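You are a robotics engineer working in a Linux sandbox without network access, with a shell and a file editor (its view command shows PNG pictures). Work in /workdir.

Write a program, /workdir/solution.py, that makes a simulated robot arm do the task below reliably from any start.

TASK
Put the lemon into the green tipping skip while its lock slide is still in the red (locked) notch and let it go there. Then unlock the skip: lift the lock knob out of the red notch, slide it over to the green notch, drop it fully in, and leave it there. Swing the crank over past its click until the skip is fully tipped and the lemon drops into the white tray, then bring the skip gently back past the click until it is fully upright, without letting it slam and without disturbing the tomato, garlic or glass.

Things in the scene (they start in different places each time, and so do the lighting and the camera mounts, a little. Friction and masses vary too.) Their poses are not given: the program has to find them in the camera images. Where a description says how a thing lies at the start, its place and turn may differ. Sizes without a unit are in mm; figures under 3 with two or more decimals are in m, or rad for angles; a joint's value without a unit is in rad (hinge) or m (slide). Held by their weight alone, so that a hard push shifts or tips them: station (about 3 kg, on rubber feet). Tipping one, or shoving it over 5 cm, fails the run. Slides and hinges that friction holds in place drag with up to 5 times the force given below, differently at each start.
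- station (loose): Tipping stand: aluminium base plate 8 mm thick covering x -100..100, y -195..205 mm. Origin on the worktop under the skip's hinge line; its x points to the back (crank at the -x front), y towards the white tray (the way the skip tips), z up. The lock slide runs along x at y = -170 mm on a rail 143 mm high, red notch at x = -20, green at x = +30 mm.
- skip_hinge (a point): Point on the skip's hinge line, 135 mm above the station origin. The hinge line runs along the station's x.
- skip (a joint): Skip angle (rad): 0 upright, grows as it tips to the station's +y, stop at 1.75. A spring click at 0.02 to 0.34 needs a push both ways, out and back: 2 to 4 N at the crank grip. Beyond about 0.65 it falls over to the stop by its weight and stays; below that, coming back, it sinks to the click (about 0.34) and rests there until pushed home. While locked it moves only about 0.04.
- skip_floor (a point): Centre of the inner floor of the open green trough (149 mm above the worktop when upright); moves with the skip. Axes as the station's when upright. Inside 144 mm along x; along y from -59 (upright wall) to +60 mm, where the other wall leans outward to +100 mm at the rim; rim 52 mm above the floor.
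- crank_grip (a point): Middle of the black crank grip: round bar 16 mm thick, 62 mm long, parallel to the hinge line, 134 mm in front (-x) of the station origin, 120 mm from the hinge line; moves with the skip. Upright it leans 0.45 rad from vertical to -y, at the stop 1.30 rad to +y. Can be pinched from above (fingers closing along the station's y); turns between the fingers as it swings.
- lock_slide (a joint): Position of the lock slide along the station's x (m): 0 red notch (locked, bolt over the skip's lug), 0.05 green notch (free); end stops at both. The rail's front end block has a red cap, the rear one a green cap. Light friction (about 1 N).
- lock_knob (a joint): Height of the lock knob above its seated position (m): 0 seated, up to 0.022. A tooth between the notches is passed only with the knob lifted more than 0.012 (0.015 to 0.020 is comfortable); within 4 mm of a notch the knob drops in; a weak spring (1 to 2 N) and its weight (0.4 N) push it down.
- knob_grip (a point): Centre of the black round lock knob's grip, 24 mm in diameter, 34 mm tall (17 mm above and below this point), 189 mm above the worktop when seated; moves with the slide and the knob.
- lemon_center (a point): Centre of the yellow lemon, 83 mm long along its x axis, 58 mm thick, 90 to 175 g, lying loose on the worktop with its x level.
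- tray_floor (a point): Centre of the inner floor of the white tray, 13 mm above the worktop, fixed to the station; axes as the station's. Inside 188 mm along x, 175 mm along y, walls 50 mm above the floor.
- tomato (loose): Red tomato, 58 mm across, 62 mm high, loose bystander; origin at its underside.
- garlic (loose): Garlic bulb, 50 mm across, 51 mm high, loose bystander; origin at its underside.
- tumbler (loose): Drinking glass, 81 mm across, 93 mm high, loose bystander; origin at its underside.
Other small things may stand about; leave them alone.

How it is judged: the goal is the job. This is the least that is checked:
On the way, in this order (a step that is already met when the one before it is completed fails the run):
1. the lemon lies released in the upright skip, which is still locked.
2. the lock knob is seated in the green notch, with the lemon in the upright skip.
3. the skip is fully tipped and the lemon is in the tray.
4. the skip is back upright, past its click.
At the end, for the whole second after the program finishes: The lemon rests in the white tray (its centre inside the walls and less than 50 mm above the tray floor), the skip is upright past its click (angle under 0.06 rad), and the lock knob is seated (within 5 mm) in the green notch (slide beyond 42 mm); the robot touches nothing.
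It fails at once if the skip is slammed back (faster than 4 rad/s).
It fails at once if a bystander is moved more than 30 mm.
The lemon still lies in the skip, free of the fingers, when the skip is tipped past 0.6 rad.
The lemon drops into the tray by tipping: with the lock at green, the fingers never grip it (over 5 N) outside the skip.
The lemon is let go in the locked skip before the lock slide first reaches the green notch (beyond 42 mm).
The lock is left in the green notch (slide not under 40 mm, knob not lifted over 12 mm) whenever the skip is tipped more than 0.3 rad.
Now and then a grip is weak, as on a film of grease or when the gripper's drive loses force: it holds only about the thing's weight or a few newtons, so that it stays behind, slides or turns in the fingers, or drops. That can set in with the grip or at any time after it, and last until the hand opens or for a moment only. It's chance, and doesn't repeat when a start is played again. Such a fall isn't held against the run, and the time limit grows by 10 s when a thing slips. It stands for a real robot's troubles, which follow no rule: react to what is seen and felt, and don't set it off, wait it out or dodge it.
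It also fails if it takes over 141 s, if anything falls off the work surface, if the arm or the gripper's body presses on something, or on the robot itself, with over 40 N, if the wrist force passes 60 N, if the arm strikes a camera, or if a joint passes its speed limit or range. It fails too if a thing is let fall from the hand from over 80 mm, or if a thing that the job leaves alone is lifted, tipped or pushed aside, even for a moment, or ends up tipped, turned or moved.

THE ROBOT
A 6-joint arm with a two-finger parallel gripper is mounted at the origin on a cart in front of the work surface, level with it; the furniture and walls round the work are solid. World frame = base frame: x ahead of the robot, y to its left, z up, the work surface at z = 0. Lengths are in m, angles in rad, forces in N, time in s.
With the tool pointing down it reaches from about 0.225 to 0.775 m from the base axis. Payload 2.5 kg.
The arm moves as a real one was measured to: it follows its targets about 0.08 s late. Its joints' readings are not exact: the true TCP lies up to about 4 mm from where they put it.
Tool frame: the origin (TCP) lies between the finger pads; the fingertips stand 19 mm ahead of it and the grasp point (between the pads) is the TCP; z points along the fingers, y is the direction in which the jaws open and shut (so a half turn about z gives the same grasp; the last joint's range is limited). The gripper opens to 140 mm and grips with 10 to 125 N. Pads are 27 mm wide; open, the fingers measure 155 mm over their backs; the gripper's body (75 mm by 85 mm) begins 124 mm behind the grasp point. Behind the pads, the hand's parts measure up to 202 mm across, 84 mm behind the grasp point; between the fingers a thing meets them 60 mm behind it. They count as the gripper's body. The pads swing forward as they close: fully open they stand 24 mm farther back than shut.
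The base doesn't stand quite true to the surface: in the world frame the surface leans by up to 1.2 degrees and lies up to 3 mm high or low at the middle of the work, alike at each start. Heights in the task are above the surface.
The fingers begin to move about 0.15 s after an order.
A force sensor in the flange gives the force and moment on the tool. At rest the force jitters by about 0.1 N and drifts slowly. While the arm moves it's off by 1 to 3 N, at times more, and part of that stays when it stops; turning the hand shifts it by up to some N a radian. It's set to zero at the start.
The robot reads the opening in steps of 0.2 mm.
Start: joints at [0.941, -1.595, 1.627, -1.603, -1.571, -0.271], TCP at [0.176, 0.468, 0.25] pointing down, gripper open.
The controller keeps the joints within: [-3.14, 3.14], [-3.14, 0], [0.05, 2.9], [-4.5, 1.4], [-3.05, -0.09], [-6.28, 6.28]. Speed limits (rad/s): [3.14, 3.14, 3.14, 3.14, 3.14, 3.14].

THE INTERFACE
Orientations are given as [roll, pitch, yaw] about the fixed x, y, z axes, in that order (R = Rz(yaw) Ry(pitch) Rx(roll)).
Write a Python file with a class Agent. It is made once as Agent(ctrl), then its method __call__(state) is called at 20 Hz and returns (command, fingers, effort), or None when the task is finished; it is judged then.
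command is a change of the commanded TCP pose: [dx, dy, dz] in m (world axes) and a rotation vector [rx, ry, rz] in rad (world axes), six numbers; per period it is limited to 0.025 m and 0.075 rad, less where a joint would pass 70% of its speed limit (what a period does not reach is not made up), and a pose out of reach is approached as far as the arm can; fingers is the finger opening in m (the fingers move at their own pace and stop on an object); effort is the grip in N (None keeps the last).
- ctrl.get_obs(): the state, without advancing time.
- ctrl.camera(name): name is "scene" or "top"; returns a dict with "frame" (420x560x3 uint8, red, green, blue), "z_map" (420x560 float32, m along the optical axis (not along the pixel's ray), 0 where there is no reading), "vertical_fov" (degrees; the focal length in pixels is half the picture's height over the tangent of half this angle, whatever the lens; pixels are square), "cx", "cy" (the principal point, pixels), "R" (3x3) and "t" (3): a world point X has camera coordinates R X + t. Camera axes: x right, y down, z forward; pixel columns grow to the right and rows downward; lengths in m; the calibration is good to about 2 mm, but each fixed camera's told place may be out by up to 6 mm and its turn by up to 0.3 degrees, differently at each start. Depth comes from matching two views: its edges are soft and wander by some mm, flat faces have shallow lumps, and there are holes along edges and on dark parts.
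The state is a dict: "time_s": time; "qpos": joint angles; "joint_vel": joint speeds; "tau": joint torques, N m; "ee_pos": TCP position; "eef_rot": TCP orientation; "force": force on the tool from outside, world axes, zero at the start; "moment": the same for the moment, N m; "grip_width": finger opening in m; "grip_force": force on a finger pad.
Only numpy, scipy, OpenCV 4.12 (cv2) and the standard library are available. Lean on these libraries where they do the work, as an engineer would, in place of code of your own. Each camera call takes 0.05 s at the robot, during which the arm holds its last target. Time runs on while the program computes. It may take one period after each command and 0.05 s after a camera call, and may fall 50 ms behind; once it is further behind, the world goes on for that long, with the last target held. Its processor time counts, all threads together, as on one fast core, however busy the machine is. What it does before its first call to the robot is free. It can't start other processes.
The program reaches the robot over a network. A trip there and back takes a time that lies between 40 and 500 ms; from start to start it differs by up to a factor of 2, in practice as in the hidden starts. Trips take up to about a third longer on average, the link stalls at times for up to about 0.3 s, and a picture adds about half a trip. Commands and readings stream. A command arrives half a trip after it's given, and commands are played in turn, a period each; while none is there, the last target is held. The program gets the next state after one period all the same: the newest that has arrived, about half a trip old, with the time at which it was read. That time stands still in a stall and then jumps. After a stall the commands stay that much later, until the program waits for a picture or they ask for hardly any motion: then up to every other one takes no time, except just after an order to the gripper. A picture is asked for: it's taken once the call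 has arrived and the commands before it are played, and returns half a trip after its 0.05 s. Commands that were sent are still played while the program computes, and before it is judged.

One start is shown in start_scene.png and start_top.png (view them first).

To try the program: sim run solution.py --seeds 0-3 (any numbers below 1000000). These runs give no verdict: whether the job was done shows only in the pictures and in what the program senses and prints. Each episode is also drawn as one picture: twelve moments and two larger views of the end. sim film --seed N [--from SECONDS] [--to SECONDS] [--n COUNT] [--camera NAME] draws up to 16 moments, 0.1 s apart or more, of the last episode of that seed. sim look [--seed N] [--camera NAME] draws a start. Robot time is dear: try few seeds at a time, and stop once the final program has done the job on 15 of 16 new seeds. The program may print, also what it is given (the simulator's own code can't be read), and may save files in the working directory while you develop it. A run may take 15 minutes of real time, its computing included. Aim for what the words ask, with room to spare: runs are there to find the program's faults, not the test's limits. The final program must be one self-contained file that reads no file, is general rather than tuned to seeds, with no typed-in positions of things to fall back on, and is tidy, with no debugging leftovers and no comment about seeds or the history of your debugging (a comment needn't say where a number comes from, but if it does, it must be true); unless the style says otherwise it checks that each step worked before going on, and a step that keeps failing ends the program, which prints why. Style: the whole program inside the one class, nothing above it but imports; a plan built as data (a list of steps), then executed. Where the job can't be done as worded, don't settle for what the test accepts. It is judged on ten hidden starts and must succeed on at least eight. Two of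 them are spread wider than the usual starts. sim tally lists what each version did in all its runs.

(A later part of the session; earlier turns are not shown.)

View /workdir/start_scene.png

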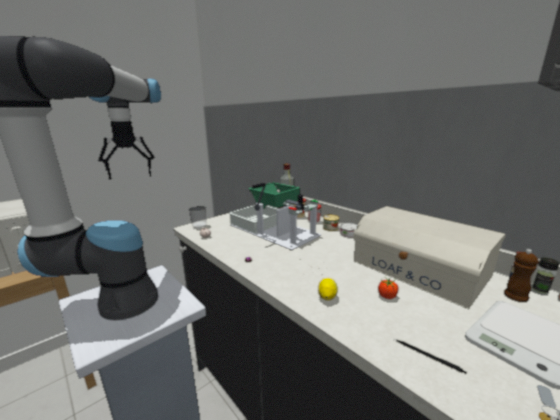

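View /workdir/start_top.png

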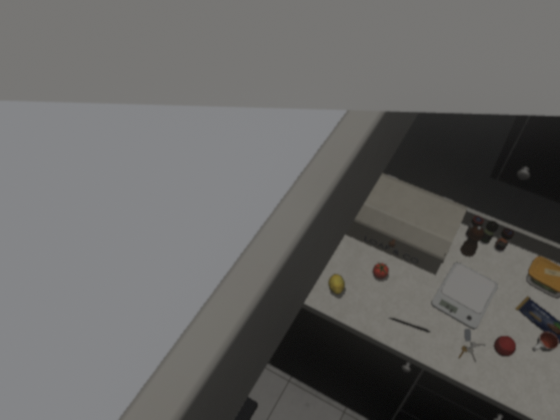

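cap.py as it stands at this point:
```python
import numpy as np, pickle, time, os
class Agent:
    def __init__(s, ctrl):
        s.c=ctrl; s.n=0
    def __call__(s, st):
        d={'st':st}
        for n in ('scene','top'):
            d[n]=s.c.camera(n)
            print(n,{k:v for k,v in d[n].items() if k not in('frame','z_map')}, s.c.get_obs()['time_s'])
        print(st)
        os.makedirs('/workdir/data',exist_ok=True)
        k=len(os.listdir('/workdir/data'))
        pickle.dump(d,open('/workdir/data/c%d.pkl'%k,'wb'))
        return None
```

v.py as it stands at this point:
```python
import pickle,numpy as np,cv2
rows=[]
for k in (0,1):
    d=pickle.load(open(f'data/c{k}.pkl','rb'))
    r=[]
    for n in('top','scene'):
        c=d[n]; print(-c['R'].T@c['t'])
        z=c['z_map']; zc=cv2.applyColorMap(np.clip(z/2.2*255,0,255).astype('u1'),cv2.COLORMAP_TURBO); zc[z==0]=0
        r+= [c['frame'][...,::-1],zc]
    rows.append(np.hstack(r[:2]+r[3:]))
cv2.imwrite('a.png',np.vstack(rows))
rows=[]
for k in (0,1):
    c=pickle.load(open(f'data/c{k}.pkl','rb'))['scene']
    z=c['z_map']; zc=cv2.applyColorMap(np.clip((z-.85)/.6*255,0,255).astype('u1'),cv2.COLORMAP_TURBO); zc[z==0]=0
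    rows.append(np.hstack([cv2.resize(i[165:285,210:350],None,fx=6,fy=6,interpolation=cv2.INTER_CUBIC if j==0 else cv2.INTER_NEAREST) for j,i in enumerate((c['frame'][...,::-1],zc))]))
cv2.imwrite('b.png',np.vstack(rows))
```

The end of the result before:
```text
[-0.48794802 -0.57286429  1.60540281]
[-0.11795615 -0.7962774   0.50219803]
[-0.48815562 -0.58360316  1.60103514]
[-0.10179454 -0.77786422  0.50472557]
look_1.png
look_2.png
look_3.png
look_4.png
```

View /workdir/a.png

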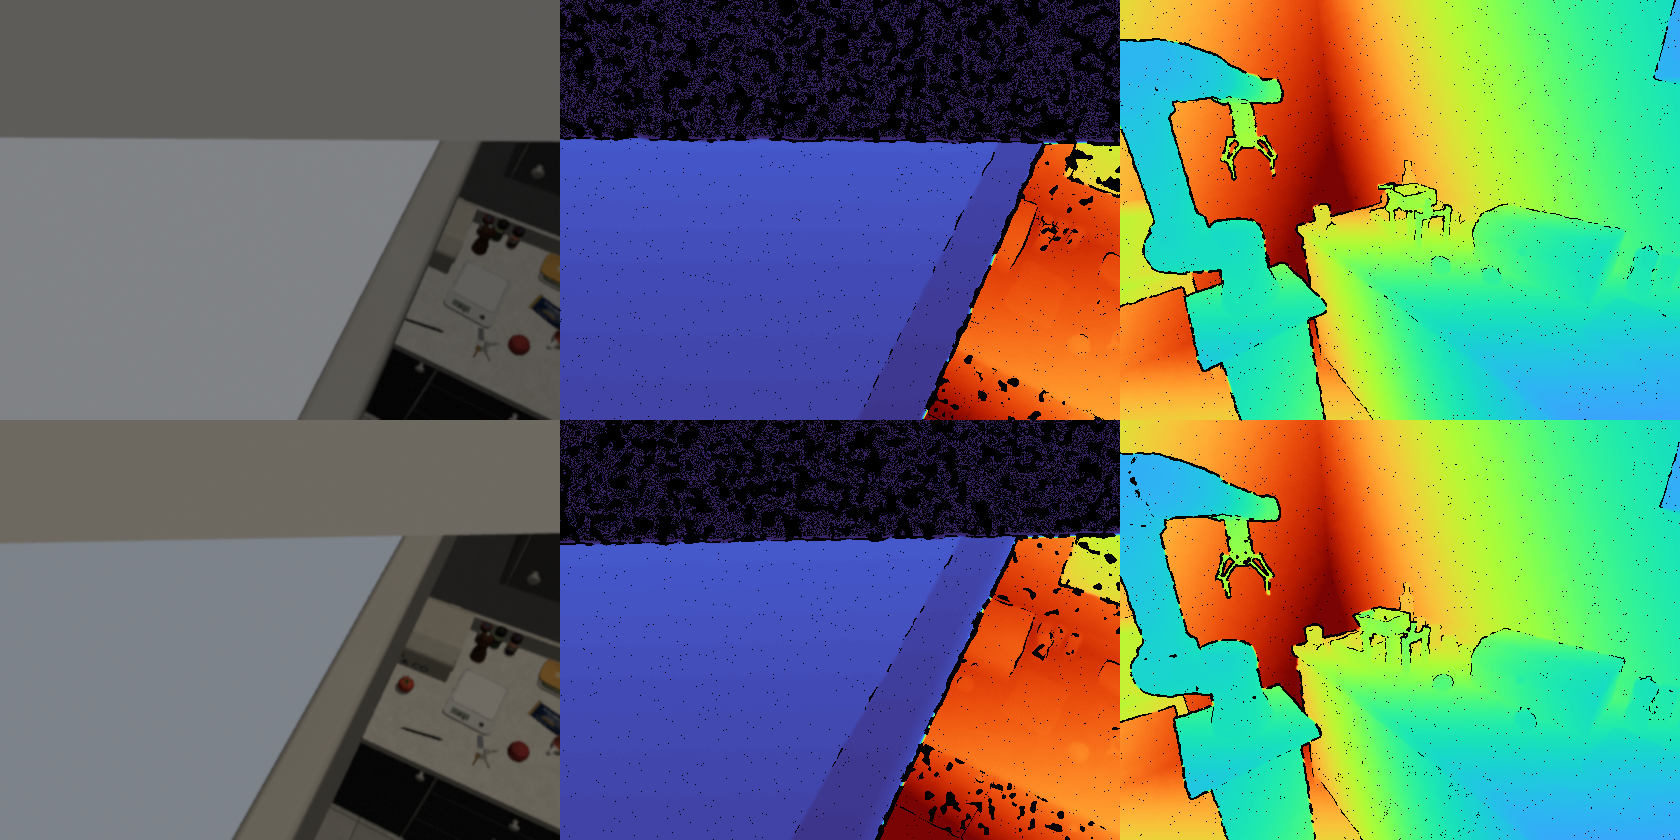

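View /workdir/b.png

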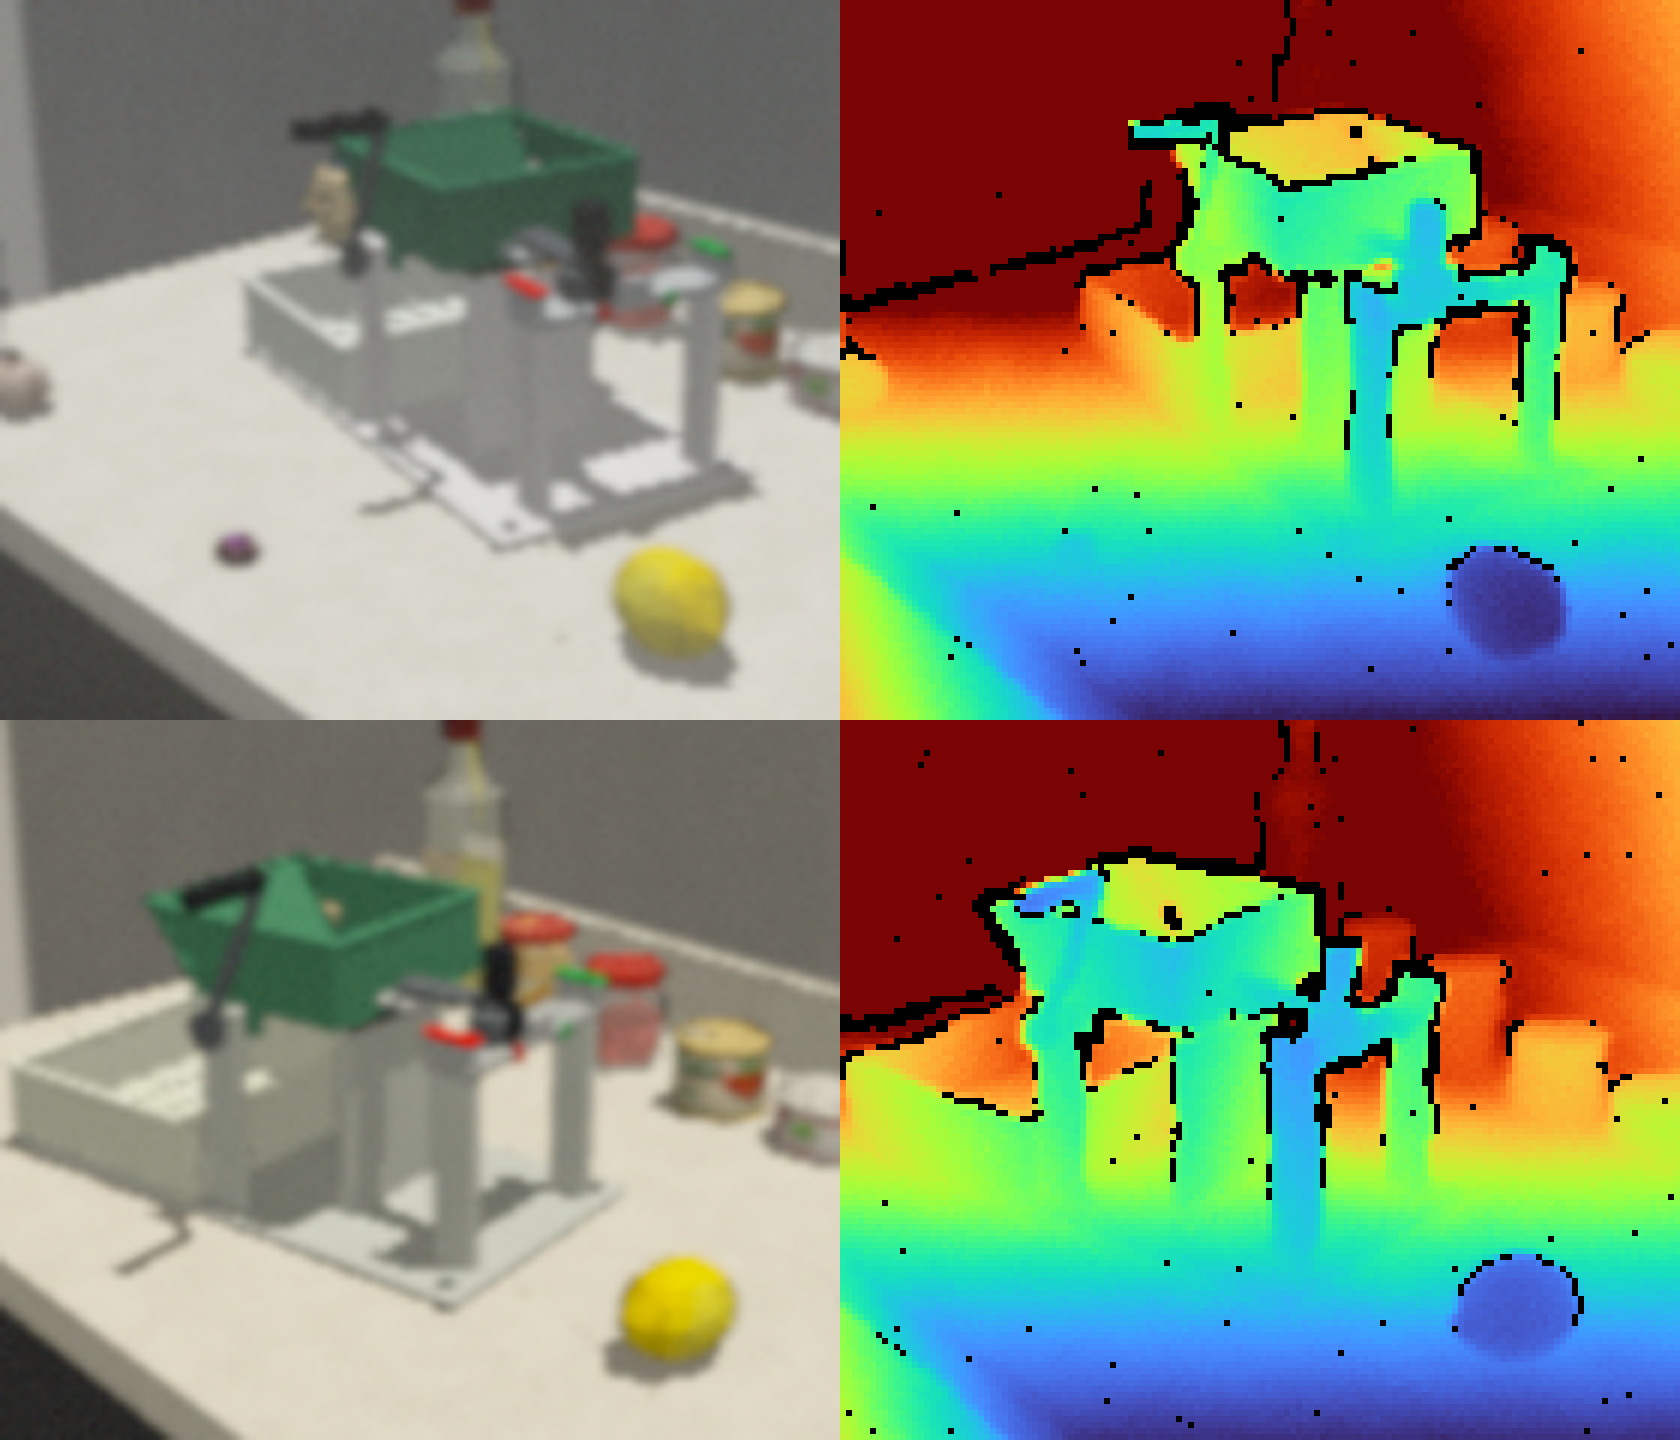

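```bash
cd /workdir; rm data/*; cat > cap.py <<'E'
import numpy as np, pickle, time, os
class Agent:
    def __init__(s, ctrl):
        s.c=ctrl; s.n=0
    def __call__(s, st):
        d=[s.c.camera('scene') for i in range(3)]
        print(s.c.get_obs()['time_s'])
        k=len(os.listdir('/workdir/data'))
        pickle.dump(d,open('/workdir/data/c%d.pkl'%k,'wb'))
        return None
E
sim run cap.py --seeds 0-7; ls data
cat > lib.py <<'E'
import pickle,numpy as np,cv2
def load(k):
    d=pickle.load(open(f'data/c{k}.pkl','rb'))
    return d
def cloud(c,z=None):
    z=c['z_map'] if z is None else z
    f=210/np.tan(np.radians(c['vertical_fov'])/2)
    v,u=np.mgrid[:420,:560]
    P=np.stack([(u-c['cx'])/f*z,(v-c['cy'])/f*z,z],-1)
    return (P-c['t'])@c['R']
def ortho(P,C,ax,lo,hi,s=1000,order=None,r=2):
    W=int((hi[0]-lo[0])*s);H=int((hi[1]-lo[1])*s)
    im=np.full((H,W,3),(90,40,40),'u1')
    o=np.argsort(order) if order is not None else range(len(P))
    for i in o:
        cv2.circle(im,(int((P[i,ax[0]]-lo[0])*s),int(H-(P[i,ax[1]]-lo[1])*s)),r,tuple(int(x) for x in C[i][::-1]),-1)
    return im
E
cat > v.py <<'E'
from lib import *
ims=[]
for k in range(8):
    c=load(k)[0];P=cloud(c);m=(c['z_map']>0)&(P[...,2]>-.03)&(P[...,2]<.4)
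    P=P[m];C=c['frame'][m]
    ims.append(ortho(P,C,(0,1),(.2,-.5),(1.0,.7),600,P[:,2],1))
cv2.imwrite('a.png',np.vstack([np.hstack(ims[:4]),np.hstack(ims[4:])]))
d=load(0);z=np.array([c['z_map'] for c in d]);m=(z>0).all(0)
print(np.percentile(z.std(0)[165:285,210:350][m[165:285,210:350]],[10,50,90,99]))
E
python3 v.py
```

View /workdir/a.png

```text
seed 0: ran (2.72 s)
  peaks (forces smoothed over 0.04 s; joint_speed as a share of its limit): {'wrist_N': 0.02, 'joint_speed': 0.0}
  printed:
    1.2583
seed 1: ran (3.03 s)
  peaks (forces smoothed over 0.04 s; joint_speed as a share of its limit): {'wrist_N': 0.02, 'joint_speed': 0.0}
  printed:
    1.55
seed 2: ran (3.41 s)
  peaks (forces smoothed over 0.04 s; joint_speed as a share of its limit): {'wrist_N': 0.02, 'joint_speed': 0.0}
  printed:
    1.8833
seed 3: ran (3.18 s)
  peaks (forces smoothed over 0.04 s; joint_speed as a share of its limit): {'wrist_N': 0.02, 'joint_speed': 0.0}
  printed:
    1.7
seed 4: ran (3.02 s)
  peaks (forces smoothed over 0.04 s; joint_speed as a share of its limit): {'wrist_N': 0.02, 'joint_speed': 0.0}
  printed:
    1.5333
seed 5: ran (3.48 s)
  peaks (forces smoothed over 0.04 s; joint_speed as a share of its limit): {'wrist_N': 0.02, 'joint_speed': 0.0}
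  printed:
    1.9667
seed 6: ran (3.0 s)
  peaks (forces smoothed over 0.04 s; joint_speed as a share of its limit): {'wrist_N': 0.02, 'joint_speed': 0.0}
  printed:
    1.5417
seed 7: ran (2.67 s)
  peaks (forces smoothed over 0.04 s; joint_speed as a share of its limit): {'wrist_N': 0.02, 'joint_speed': 0.0}
  printed:
    1.2333
8 run
c0.pkl
c1.pkl
c2.pkl
c3.pkl
c4.pkl
c5.pkl
c6.pkl
c7.pkl
[0.00074851 0.00205754 0.00513023 0.01040169]
```

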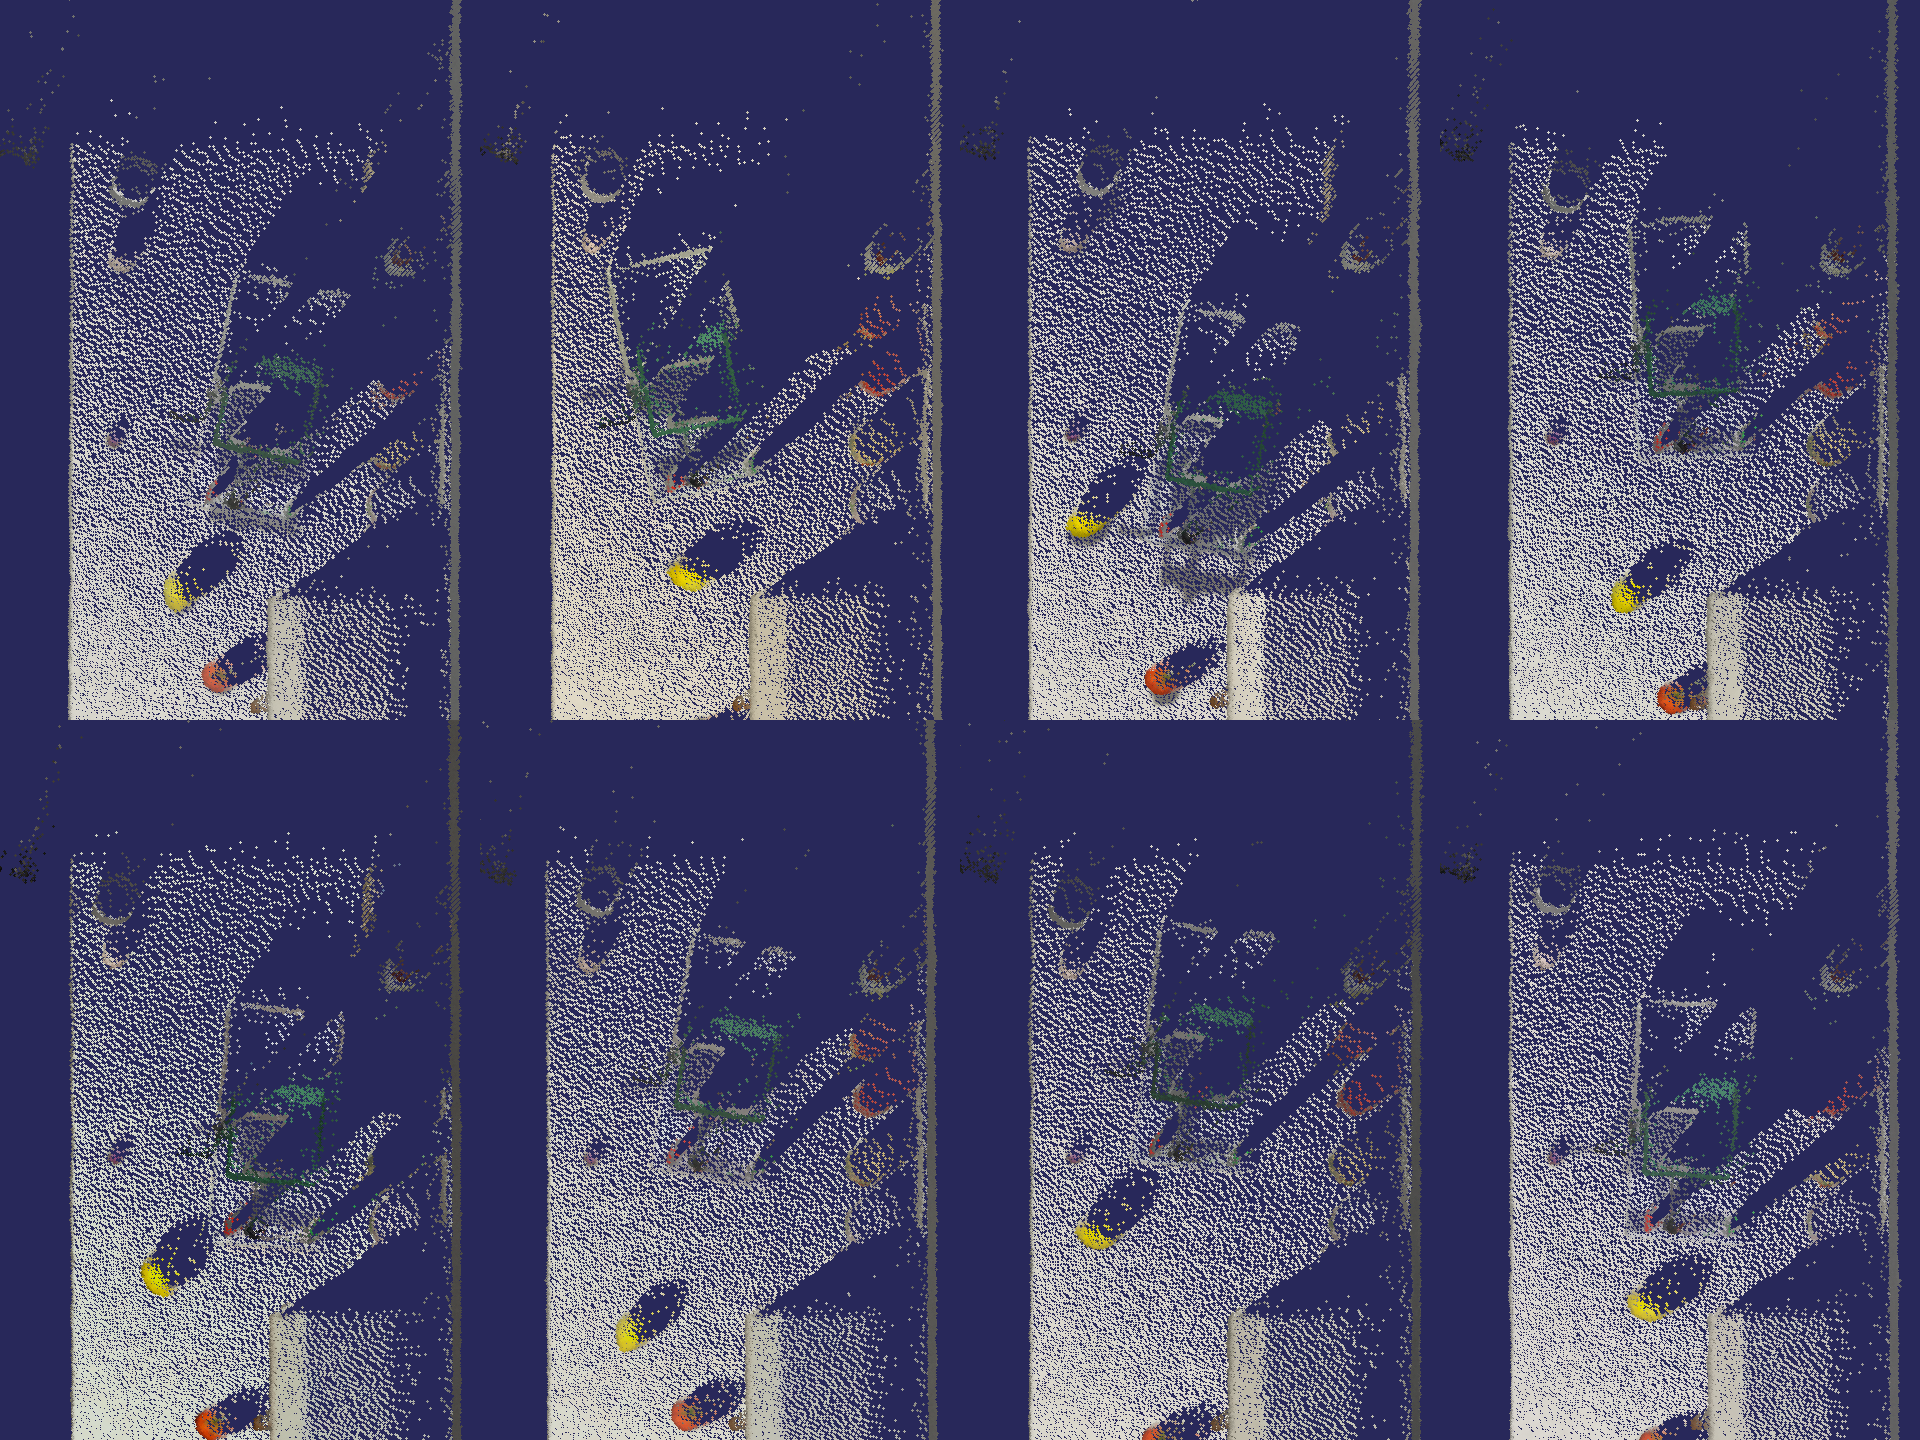

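```bash
cd /workdir; cat >> lib.py <<'E'
from scipy.optimize import least_squares
from scipy.spatial.transform import Rotation as Rot
def fused(d):
    z=np.array([c['z_map'] for c in d]); n=(z>0).sum(0)
    zz=np.where(z>0,z,np.nan)
    import warnings
    with warnings.catch_warnings():
        warnings.simplefilter('ignore'); zm=np.nan_to_num(np.nanmedian(zz,0))
    zm[n<2]=0
    rgb=np.mean([c['frame'] for c in d],0).astype('u1')
    return cloud(d[0],zm),rgb,zm
def plane(P,ok):
    m=ok&(P[...,0]>.33)&(P[...,0]<.85)&(abs(P[...,1])<.5)&(abs(P[...,2])<.025)
    Q=P[m];A=np.c_[Q[:,:2],np.ones(len(Q))];w=np.ones(len(Q),bool)
    for t in(.01,.005,.003,.003,.003):
        p=np.linalg.lstsq(A[w],Q[w,2],rcond=None)[0];w=abs(A@p-Q[:,2])<t
    return p
def level(p):
    n=np.array([-p[0],-p[1],1]);n/=np.linalg.norm(n)
    R=Rot.from_rotvec(np.cross([0,0,1],n)).as_matrix()
    return R,np.array([0,0,p[2]])
def tost(Q,x):
    c,s=np.cos(x[2]),np.sin(x[2]);d=Q-[x[0],x[1],0]
    return np.stack([c*d[...,0]+s*d[...,1],-s*d[...,0]+c*d[...,1],d[...,2]],-1)
E
cat > v.py <<'E'
from lib import *
AP=[];AC=[];poses=[]
for k in range(8):
    P,rgb,z=fused(load(k));p=plane(P,z>0);R,o=level(p);Q=(P-o)@R
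    h=cv2.cvtColor(rgb,cv2.COLOR_RGB2HSV)
    g=(z>0)&(h[...,0]>55)&(h[...,0]<90)&(h[...,1]>60)&(Q[...,2]>.14)&(Q[...,2]<.21)&(Q[...,0]<.8)&(Q[...,0]>.3)
    G=Q[g]
    def res(x):
        S=tost(G,x)
        d=np.stack([S[:,0]+.075,S[:,1]+.062,S[:,0]-.072,(S[:,1]-.06-(S[:,2]-.149)*40/52)*.79],1)
        return d[np.arange(len(d)),abs(d).argmin(1)]
    r=min((least_squares(res,[*np.median(G,0)[:2]+[.02,.02],a],loss='cauchy',f_scale=.003) for a in(-.3,0,.3)),key=lambda r:r.cost)
    print(k,p.round(4),len(G),r.x.round(4),np.median(abs(r.fun)))
    poses.append(r.x)
    S=tost(Q,r.x);m=(z>0)&(abs(S[...,0])<.19)&(abs(S[...,1])<.24)&(S[...,2]>.005)&(S[...,2]<.28)
    AP.append(S[m]);AC.append(rgb[m])
P=np.vstack(AP);C=np.vstack(AC)
pickle.dump((P,C,poses),open('acc.pkl','wb'))
E
python3 v.py; cat > w.py <<'E'
from lib import *
P,C,_=pickle.load(open('acc.pkl','rb'))
C=np.clip(C*1.3+20,0,255)
def grid(im,lo,hi,s):
    H=im.shape[0]
    for a in np.arange(np.ceil(lo[0]/.02)*.02,hi[0],.02):
        x=int((a-lo[0])*s);cv2.line(im,(x,0),(x,H),(130,90,90),1);cv2.putText(im,'%d'%round(a*1000),(x,12),0,.35,(0,255,255))
    for a in np.arange(np.ceil(lo[1]/.02)*.02,hi[1],.02):
        y=int(H-(a-lo[1])*s);cv2.line(im,(0,y),(im.shape[1],y),(130,90,90),1);cv2.putText(im,'%d'%round(a*1000),(0,y),0,.35,(0,255,255))
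    return im
s=2000
def vw(m,ax,lo,hi,o): return grid(ortho(P[m],C[m],ax,lo,hi,s,o[m],1),lo,hi,s)
z=P[:,2]
cv2.imwrite('a.png',np.hstack([vw((z>.015)&(z<.12),(0,1),(-.18,-.24),(.14,.24),z),vw((z>.12)&(z<.165),(0,1),(-.18,-.24),(.14,.24),z),vw(z>.165,(0,1),(-.18,-.24),(.14,.24),z)]))
cv2.imwrite('b.png',np.vstack([np.hstack([vw(z>0,(1,2),(-.24,0),(.24,.28),-P[:,0]),vw(P[:,1]<-.12,(0,2),(-.18,0),(.14,.28),-P[:,1])]),np.hstack([vw(P[:,0]>-.06,(1,2),(-.24,0),(.24,.28),-P[:,0]),vw(P[:,1]>-.12,(0,2),(-.18,0),(.14,.28),-P[:,1])])]))
E
python3 w.py
```

View /workdir/a.png

View /workdir/b.png

```text
0 [ 0.0003 -0.0057  0.0009] 723 [ 0.6438  0.0036 -0.2342] 0.0011636381738627452
1 [ 0.0038 -0.0069 -0.0062] 905 [0.553  0.0483 0.1941] 0.001135911400299519
2 [ 0.0062 -0.0064 -0.0074] 905 [ 0.6295 -0.0512 -0.1857] 0.0013731886783217157
3 [ 0.0044 -0.0137 -0.0075] 746 [0.624  0.1048 0.0388] 0.0016432219759907676
4 [ 0.0027 -0.0137 -0.0074] 858 [ 0.6595 -0.009  -0.0993] 0.0014507145815816035
5 [ 0.002  -0.0117 -0.0035] 718 [ 0.6107  0.1024 -0.1838] 0.0014821507749499252
6 [ 0.0044 -0.0102 -0.0091] 642 [ 0.604   0.1223 -0.1338] 0.0013959082493055358
7 [ 0.0054 -0.0113 -0.0018] 860 [ 0.619   0.001  -0.0494] 0.0012856370025533942
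```

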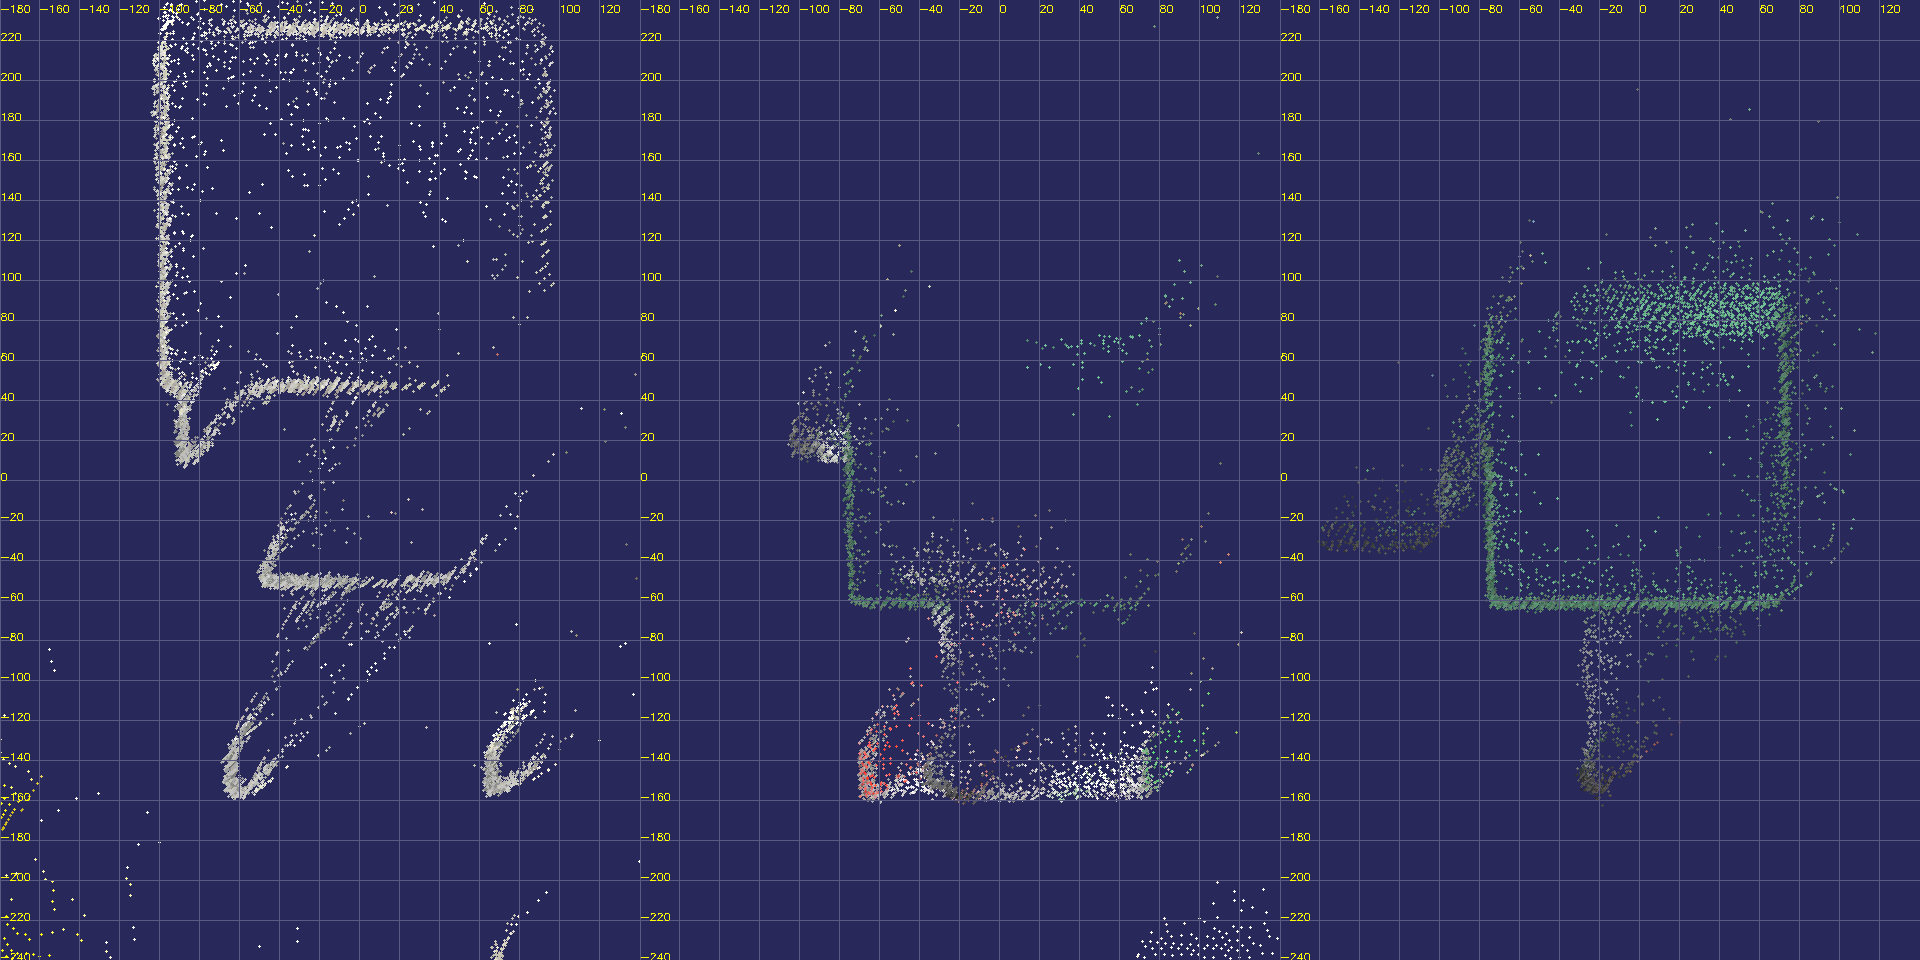

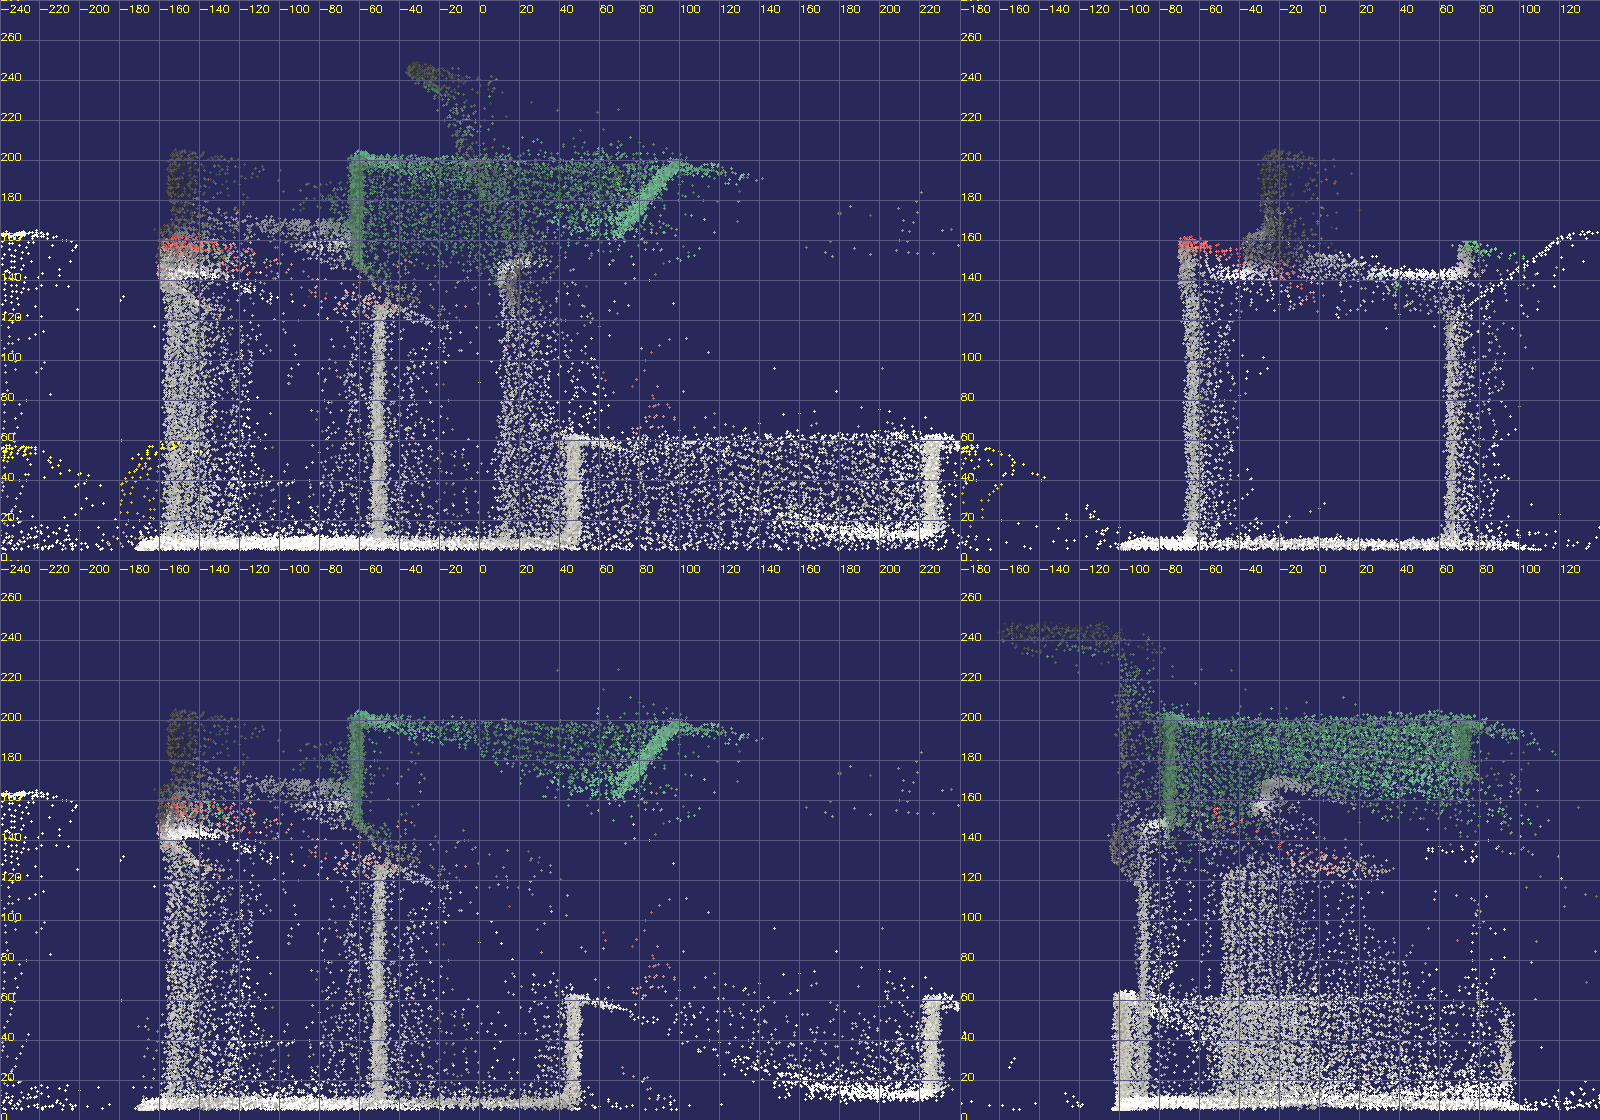

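```bash
cd /workdir; mkdir -p hand; cat > cap2.py <<'E'
import numpy as np, pickle, os
from scipy.spatial.transform import Rotation as Rot
class Agent:
    def __init__(s, ctrl):
        s.c=ctrl; s.g=None; s.w=.14; s.log=[]
    def __call__(s, st):
        s.st=st
        if s.g is None:
            s.p=st['ee_pos'].copy(); s.R=Rot.from_euler('xyz',st['eef_rot']); s.g=s.run()
        s.log.append((st,s.p.copy(),s.w))
        c=next(s.g,None)
        return None if c is None else (c,s.w,10)
    def move(s,p,yaw,T):
        p0,R0=s.p.copy(),s.R; rv=(Rot.from_euler('xyz',[np.pi,0,yaw])*R0.inv()).as_rotvec()
        n=int(T*20);a0=0
        for i in range(1,n+1):
            a=(1-np.cos(np.pi*i/n))/2
            d=(np.array(p)-p0)*(a-a0); s.p=s.p+d; s.R=Rot.from_rotvec(rv*a)*R0
            yield np.r_[d,rv*(a-a0)]; a0=a
    def wait(s,n):
        for i in range(n): yield np.zeros(6)
    def run(s):
        out=[]
        yield from s.move([.25,.40,.33],1.1,1)
        for p,yaw,w,T in (([.55,-.1,.32],.8,.06,2.5),([.55,-.1,.32],.8,.0,.3),([.55,-.1,.32],.8-1.57,.1,1.8)):
            s.w=w
            yield from s.move(p,yaw,T)
            yield from s.wait(25)
            d=[s.c.camera('scene') for i in range(3)]
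            yield from s.wait(1)
            out.append((d,s.st)); print(s.st['time_s'],s.st['ee_pos']-s.p,s.st['force'],s.st['grip_width'])
        pickle.dump((out,s.log),open('/workdir/hand/h%d.pkl'%len(os.listdir('/workdir/hand')),'wb'))
E
sim run cap2.py --seeds 0-2
cat > v2.py <<'E'
from lib import *
out,log=pickle.load(open('hand/h0.pkl','rb'))
r=[]
for d,st in out:
    P,rgb,z=fused(d)
    zc=cv2.applyColorMap(np.clip((z-.8)/.3*255,0,255).astype('u1'),cv2.COLORMAP_TURBO); zc[z==0]=0
    r.append(np.vstack([cv2.resize(i[60:190,250:350],None,fx=5,fy=5,interpolation=cv2.INTER_NEAREST) for i in (np.clip(rgb[...,::-1]*1.8,0,255).astype('u1'),zc)]))
cv2.imwrite('a.png',np.hstack(r))
for st,p,w in log[::4]: print(round(st['time_s'],2),((p-st['ee_pos'])*1e3).round(1),w,round(st['grip_width'],4),st['force'].round(1),round(st['grip_force'],1))
E
python3 v2.py
```

View /workdir/a.png

```text
seed 0: ran (15.15 s)
  peaks (forces smoothed over 0.04 s; joint_speed as a share of its limit): {'wrist_N': 0.87, 'joint_speed': 0.43}
  printed:
    6.05 [-4.55348976e-06 -1.04127019e-06  2.13546272e-06] [ 2.65907747 -1.12508961 -0.41385484] 0.06003
    9.05 [-4.55348976e-06 -1.04127019e-06  2.13546272e-06] [ 2.73088688 -1.1018354  -0.67068882] 0.0
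    13.5833 [-7.44775614e-06  2.57900654e-07 -3.71217946e-06] [  4.48965778 -12.54745676  -0.59193475] 0.10005
seed 1: ran (16.21 s)
  peaks (forces smoothed over 0.04 s; joint_speed as a share of its limit): {'wrist_N': 0.85, 'joint_speed': 0.43}
  printed:
    6.375 [ 1.77830762e-06 -3.88347109e-06 -5.04213723e-06] [-2.44664961  0.37010899 -0.52097713] 0.06003
    9.7167 [1.25954350e-06 3.48805022e-06 1.47051418e-06] [-2.12745512  0.08509358 -0.5161144 ] 0.0
    14.5667 [ 1.77830762e-06 -3.88347109e-06 -5.04213723e-06] [-8.91637501  2.95356179  0.13955644] 0.10005
seed 2: ran (17.46 s)
  peaks (forces smoothed over 0.04 s; joint_speed as a share of its limit): {'wrist_N': 1.0, 'joint_speed': 0.43}
  printed:
    6.7167 [ 5.95457571e-08 -3.11195769e-06  1.47051418e-06] [-0.54034669 -0.52149466  0.74259306] 0.06003
    10.4833 [ 3.37474916e-06 -3.26951081e-07 -5.04212815e-06] [-0.7181596  -0.71568236  0.5088615 ] 0.0
    15.7417 [ 1.77830762e-06 -3.88347109e-06 -5.04213723e-06] [-3.65682149 -0.52417739  0.13909823] 0.10005
seed 0 drawn, picture: /workdir/pics/film_13_0.png
seed 1 drawn, picture: /workdir/pics/film_13_1.png
seed 2 drawn, picture: /workdir/pics/film_13_2.png
3 run
0.0 [0. 0. 0.] 0.14 0.1401 [0. 0. 0.] 0.0
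0.07 [ 7.1 -6.5  7.6] 0.14 0.1401 [ 0.   0.2 -0.1] 0.0
0.27 [ 24.9 -22.7  26.7] 0.14 0.1401 [-0.5  0.  -0.8] 0.0
0.47 [ 37.3 -34.   40. ] 0.14 0.1401 [-0.2 -0.2 -0.8] 0.0
0.65 [ 38.1 -35.   40.9] 0.14 0.1401 [-0.3  1.4  0. ] 0.0
0.87 [ 20.7 -19.1  22.2] 0.14 0.1401 [ 0.3 -0.8 -0.7] 0.0
1.05 [ 10.5 -13.3   6.1] 0.06 0.1401 [ 0.9 -0.3  0.1] 0.0
1.24 [ 18.4 -30.8  -0.5] 0.06 0.1401 [ 0.5  0.5 -0.2] 0.0
1.47 [ 33.8 -56.3  -1.1] 0.06 0.103 [ 0.7  0.6 -0.5] 0.0
1.67 [ 47.2 -78.8  -1.6] 0.06 0.0603 [ 0.9  0.5 -0.4] 0.0
1.85 [  59.9 -100.1   -2. ] 0.06 0.06 [ 1.5  0.2 -0.7] 0.0
2.07 [  64.5 -107.9   -2.2] 0.06 0.06 [ 1.1 -0.7 -1. ] 0.0
2.27 [  67.2 -112.6   -2.3] 0.06 0.06 [0.9 0.6 0.7] 0.0
2.47 [  65.8 -110.3   -2.3] 0.06 0.06 [ 1.8  0.2 -0.1] 0.0
2.66 [  61.8 -103.5   -2.1] 0.06 0.06 [ 2.  -0.5 -0.2] 0.0
2.87 [ 51.  -85.3  -1.8] 0.06 0.06 [ 2.4 -1.8  0.2] 0.0
3.07 [ 38.4 -64.3  -1.3] 0.06 0.06 [ 3.  -0.6  0. ] 0.0
3.27 [ 23.5 -39.2  -0.7] 0.06 0.06 [ 3.2 -1.3  0.6] 0.0
3.47 [  8.2 -13.6  -0.2] 0.06 0.06 [ 2.4 -0.8  0. ] 0.0
3.67 [ 0.7 -1.   0.1] 0.06 0.06 [ 3.1 -1.7 -0.7] 0.0
3.86 [-0.  0.  0.] 0.06 0.06 [ 2.7 -1.1 -0.4] 0.0
4.07 [ 0. -0.  0.] 0.06 0.06 [ 2.7 -0.8 -0.2] 0.0
4.27 [ 0. -0. -0.] 0.06 0.06 [ 2.7 -0.9 -0.6] 0.0
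4.46 [ 0. -0.  0.] 0.06 0.06 [ 2.7 -1.  -0.4] 0.0
6.05 [ 0.  0. -0.] 0.06 0.06 [ 2.7 -1.1 -0.4] 0.0
6.24 [ 0. -0.  0.] 0.0 0.06 [ 2.6 -0.6 -0.7] 0.0
6.45 [ 0.  0. -0.] 0.0 0.06 [ 2.7 -0.9 -0.5] 0.0
6.65 [-0. -0. -0.] 0.0 0.0209 [ 2.6 -1.  -0.8] 0.0
6.83 [ 0. -0.  0.] 0.0 0.0 [ 2.3 -0.8 -0.4] 0.0
7.05 [ 0. -0.  0.] 0.0 0.0 [ 2.8 -1.1 -0.4] 0.0
7.24 [ 0.  0. -0.] 0.0 0.0 [ 2.9 -0.9 -0.5] 0.0
7.45 [ 0. -0.  0.] 0.0 0.0 [ 2.9 -1.1 -0.4] 0.0
9.05 [ 0.  0. -0.] 0.0 0.0 [ 2.7 -1.1 -0.7] 0.0
9.27 [-0. -0. -0.] 0.1 0.0 [ 3.  -0.9 -0.4] 0.0
9.45 [ 0. -0. -0.] 0.1 0.0 [ 2.7 -1.  -0.5] 0.0
9.67 [ 0. -0.  0.] 0.1 0.0391 [ 2.8 -2.2  0.3] 0.0
9.86 [0. 0. 0.] 0.1 0.0869 [ 3.2 -1.9  0.2] 0.0
10.07 [ 0. -0. -0.] 0.1 0.1001 [ 5.1 -2.2 -0.4] 0.0
10.28 [ 0. -0. -0.] 0.1 0.1001 [ 5.5 -6.1 -0.2] 0.0
10.46 [0. 0. 0.] 0.1 0.1001 [ 6.8 -6.7 -1. ] 0.0
10.65 [ 0. -0.  0.] 0.1 0.1001 [ 7.1 -9.9  0.5] 0.0
10.87 [ 0.  0. -0.] 0.1 0.1001 [  5.1 -11.5  -0.1] 0.0
11.07 [ 0.  0. -0.] 0.1 0.1001 [  4.9 -12.2  -1. ] 0.0
11.27 [-0. -0. -0.] 0.1 0.1001 [  4.5 -12.7  -0.5] 0.0
11.47 [ 0.  0. -0.] 0.1 0.1001 [  4.5 -12.7  -0.9] 0.0
11.68 [-0. -0. -0.] 0.1 0.1001 [  4.3 -13.1  -0.8] 0.0
11.88 [ 0.  0. -0.] 0.1 0.1001 [  4.4 -12.9  -0.8] 0.0
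12.07 [ 0. -0. -0.] 0.1 0.1001 [  4.4 -12.5  -0.7] 0.0
```

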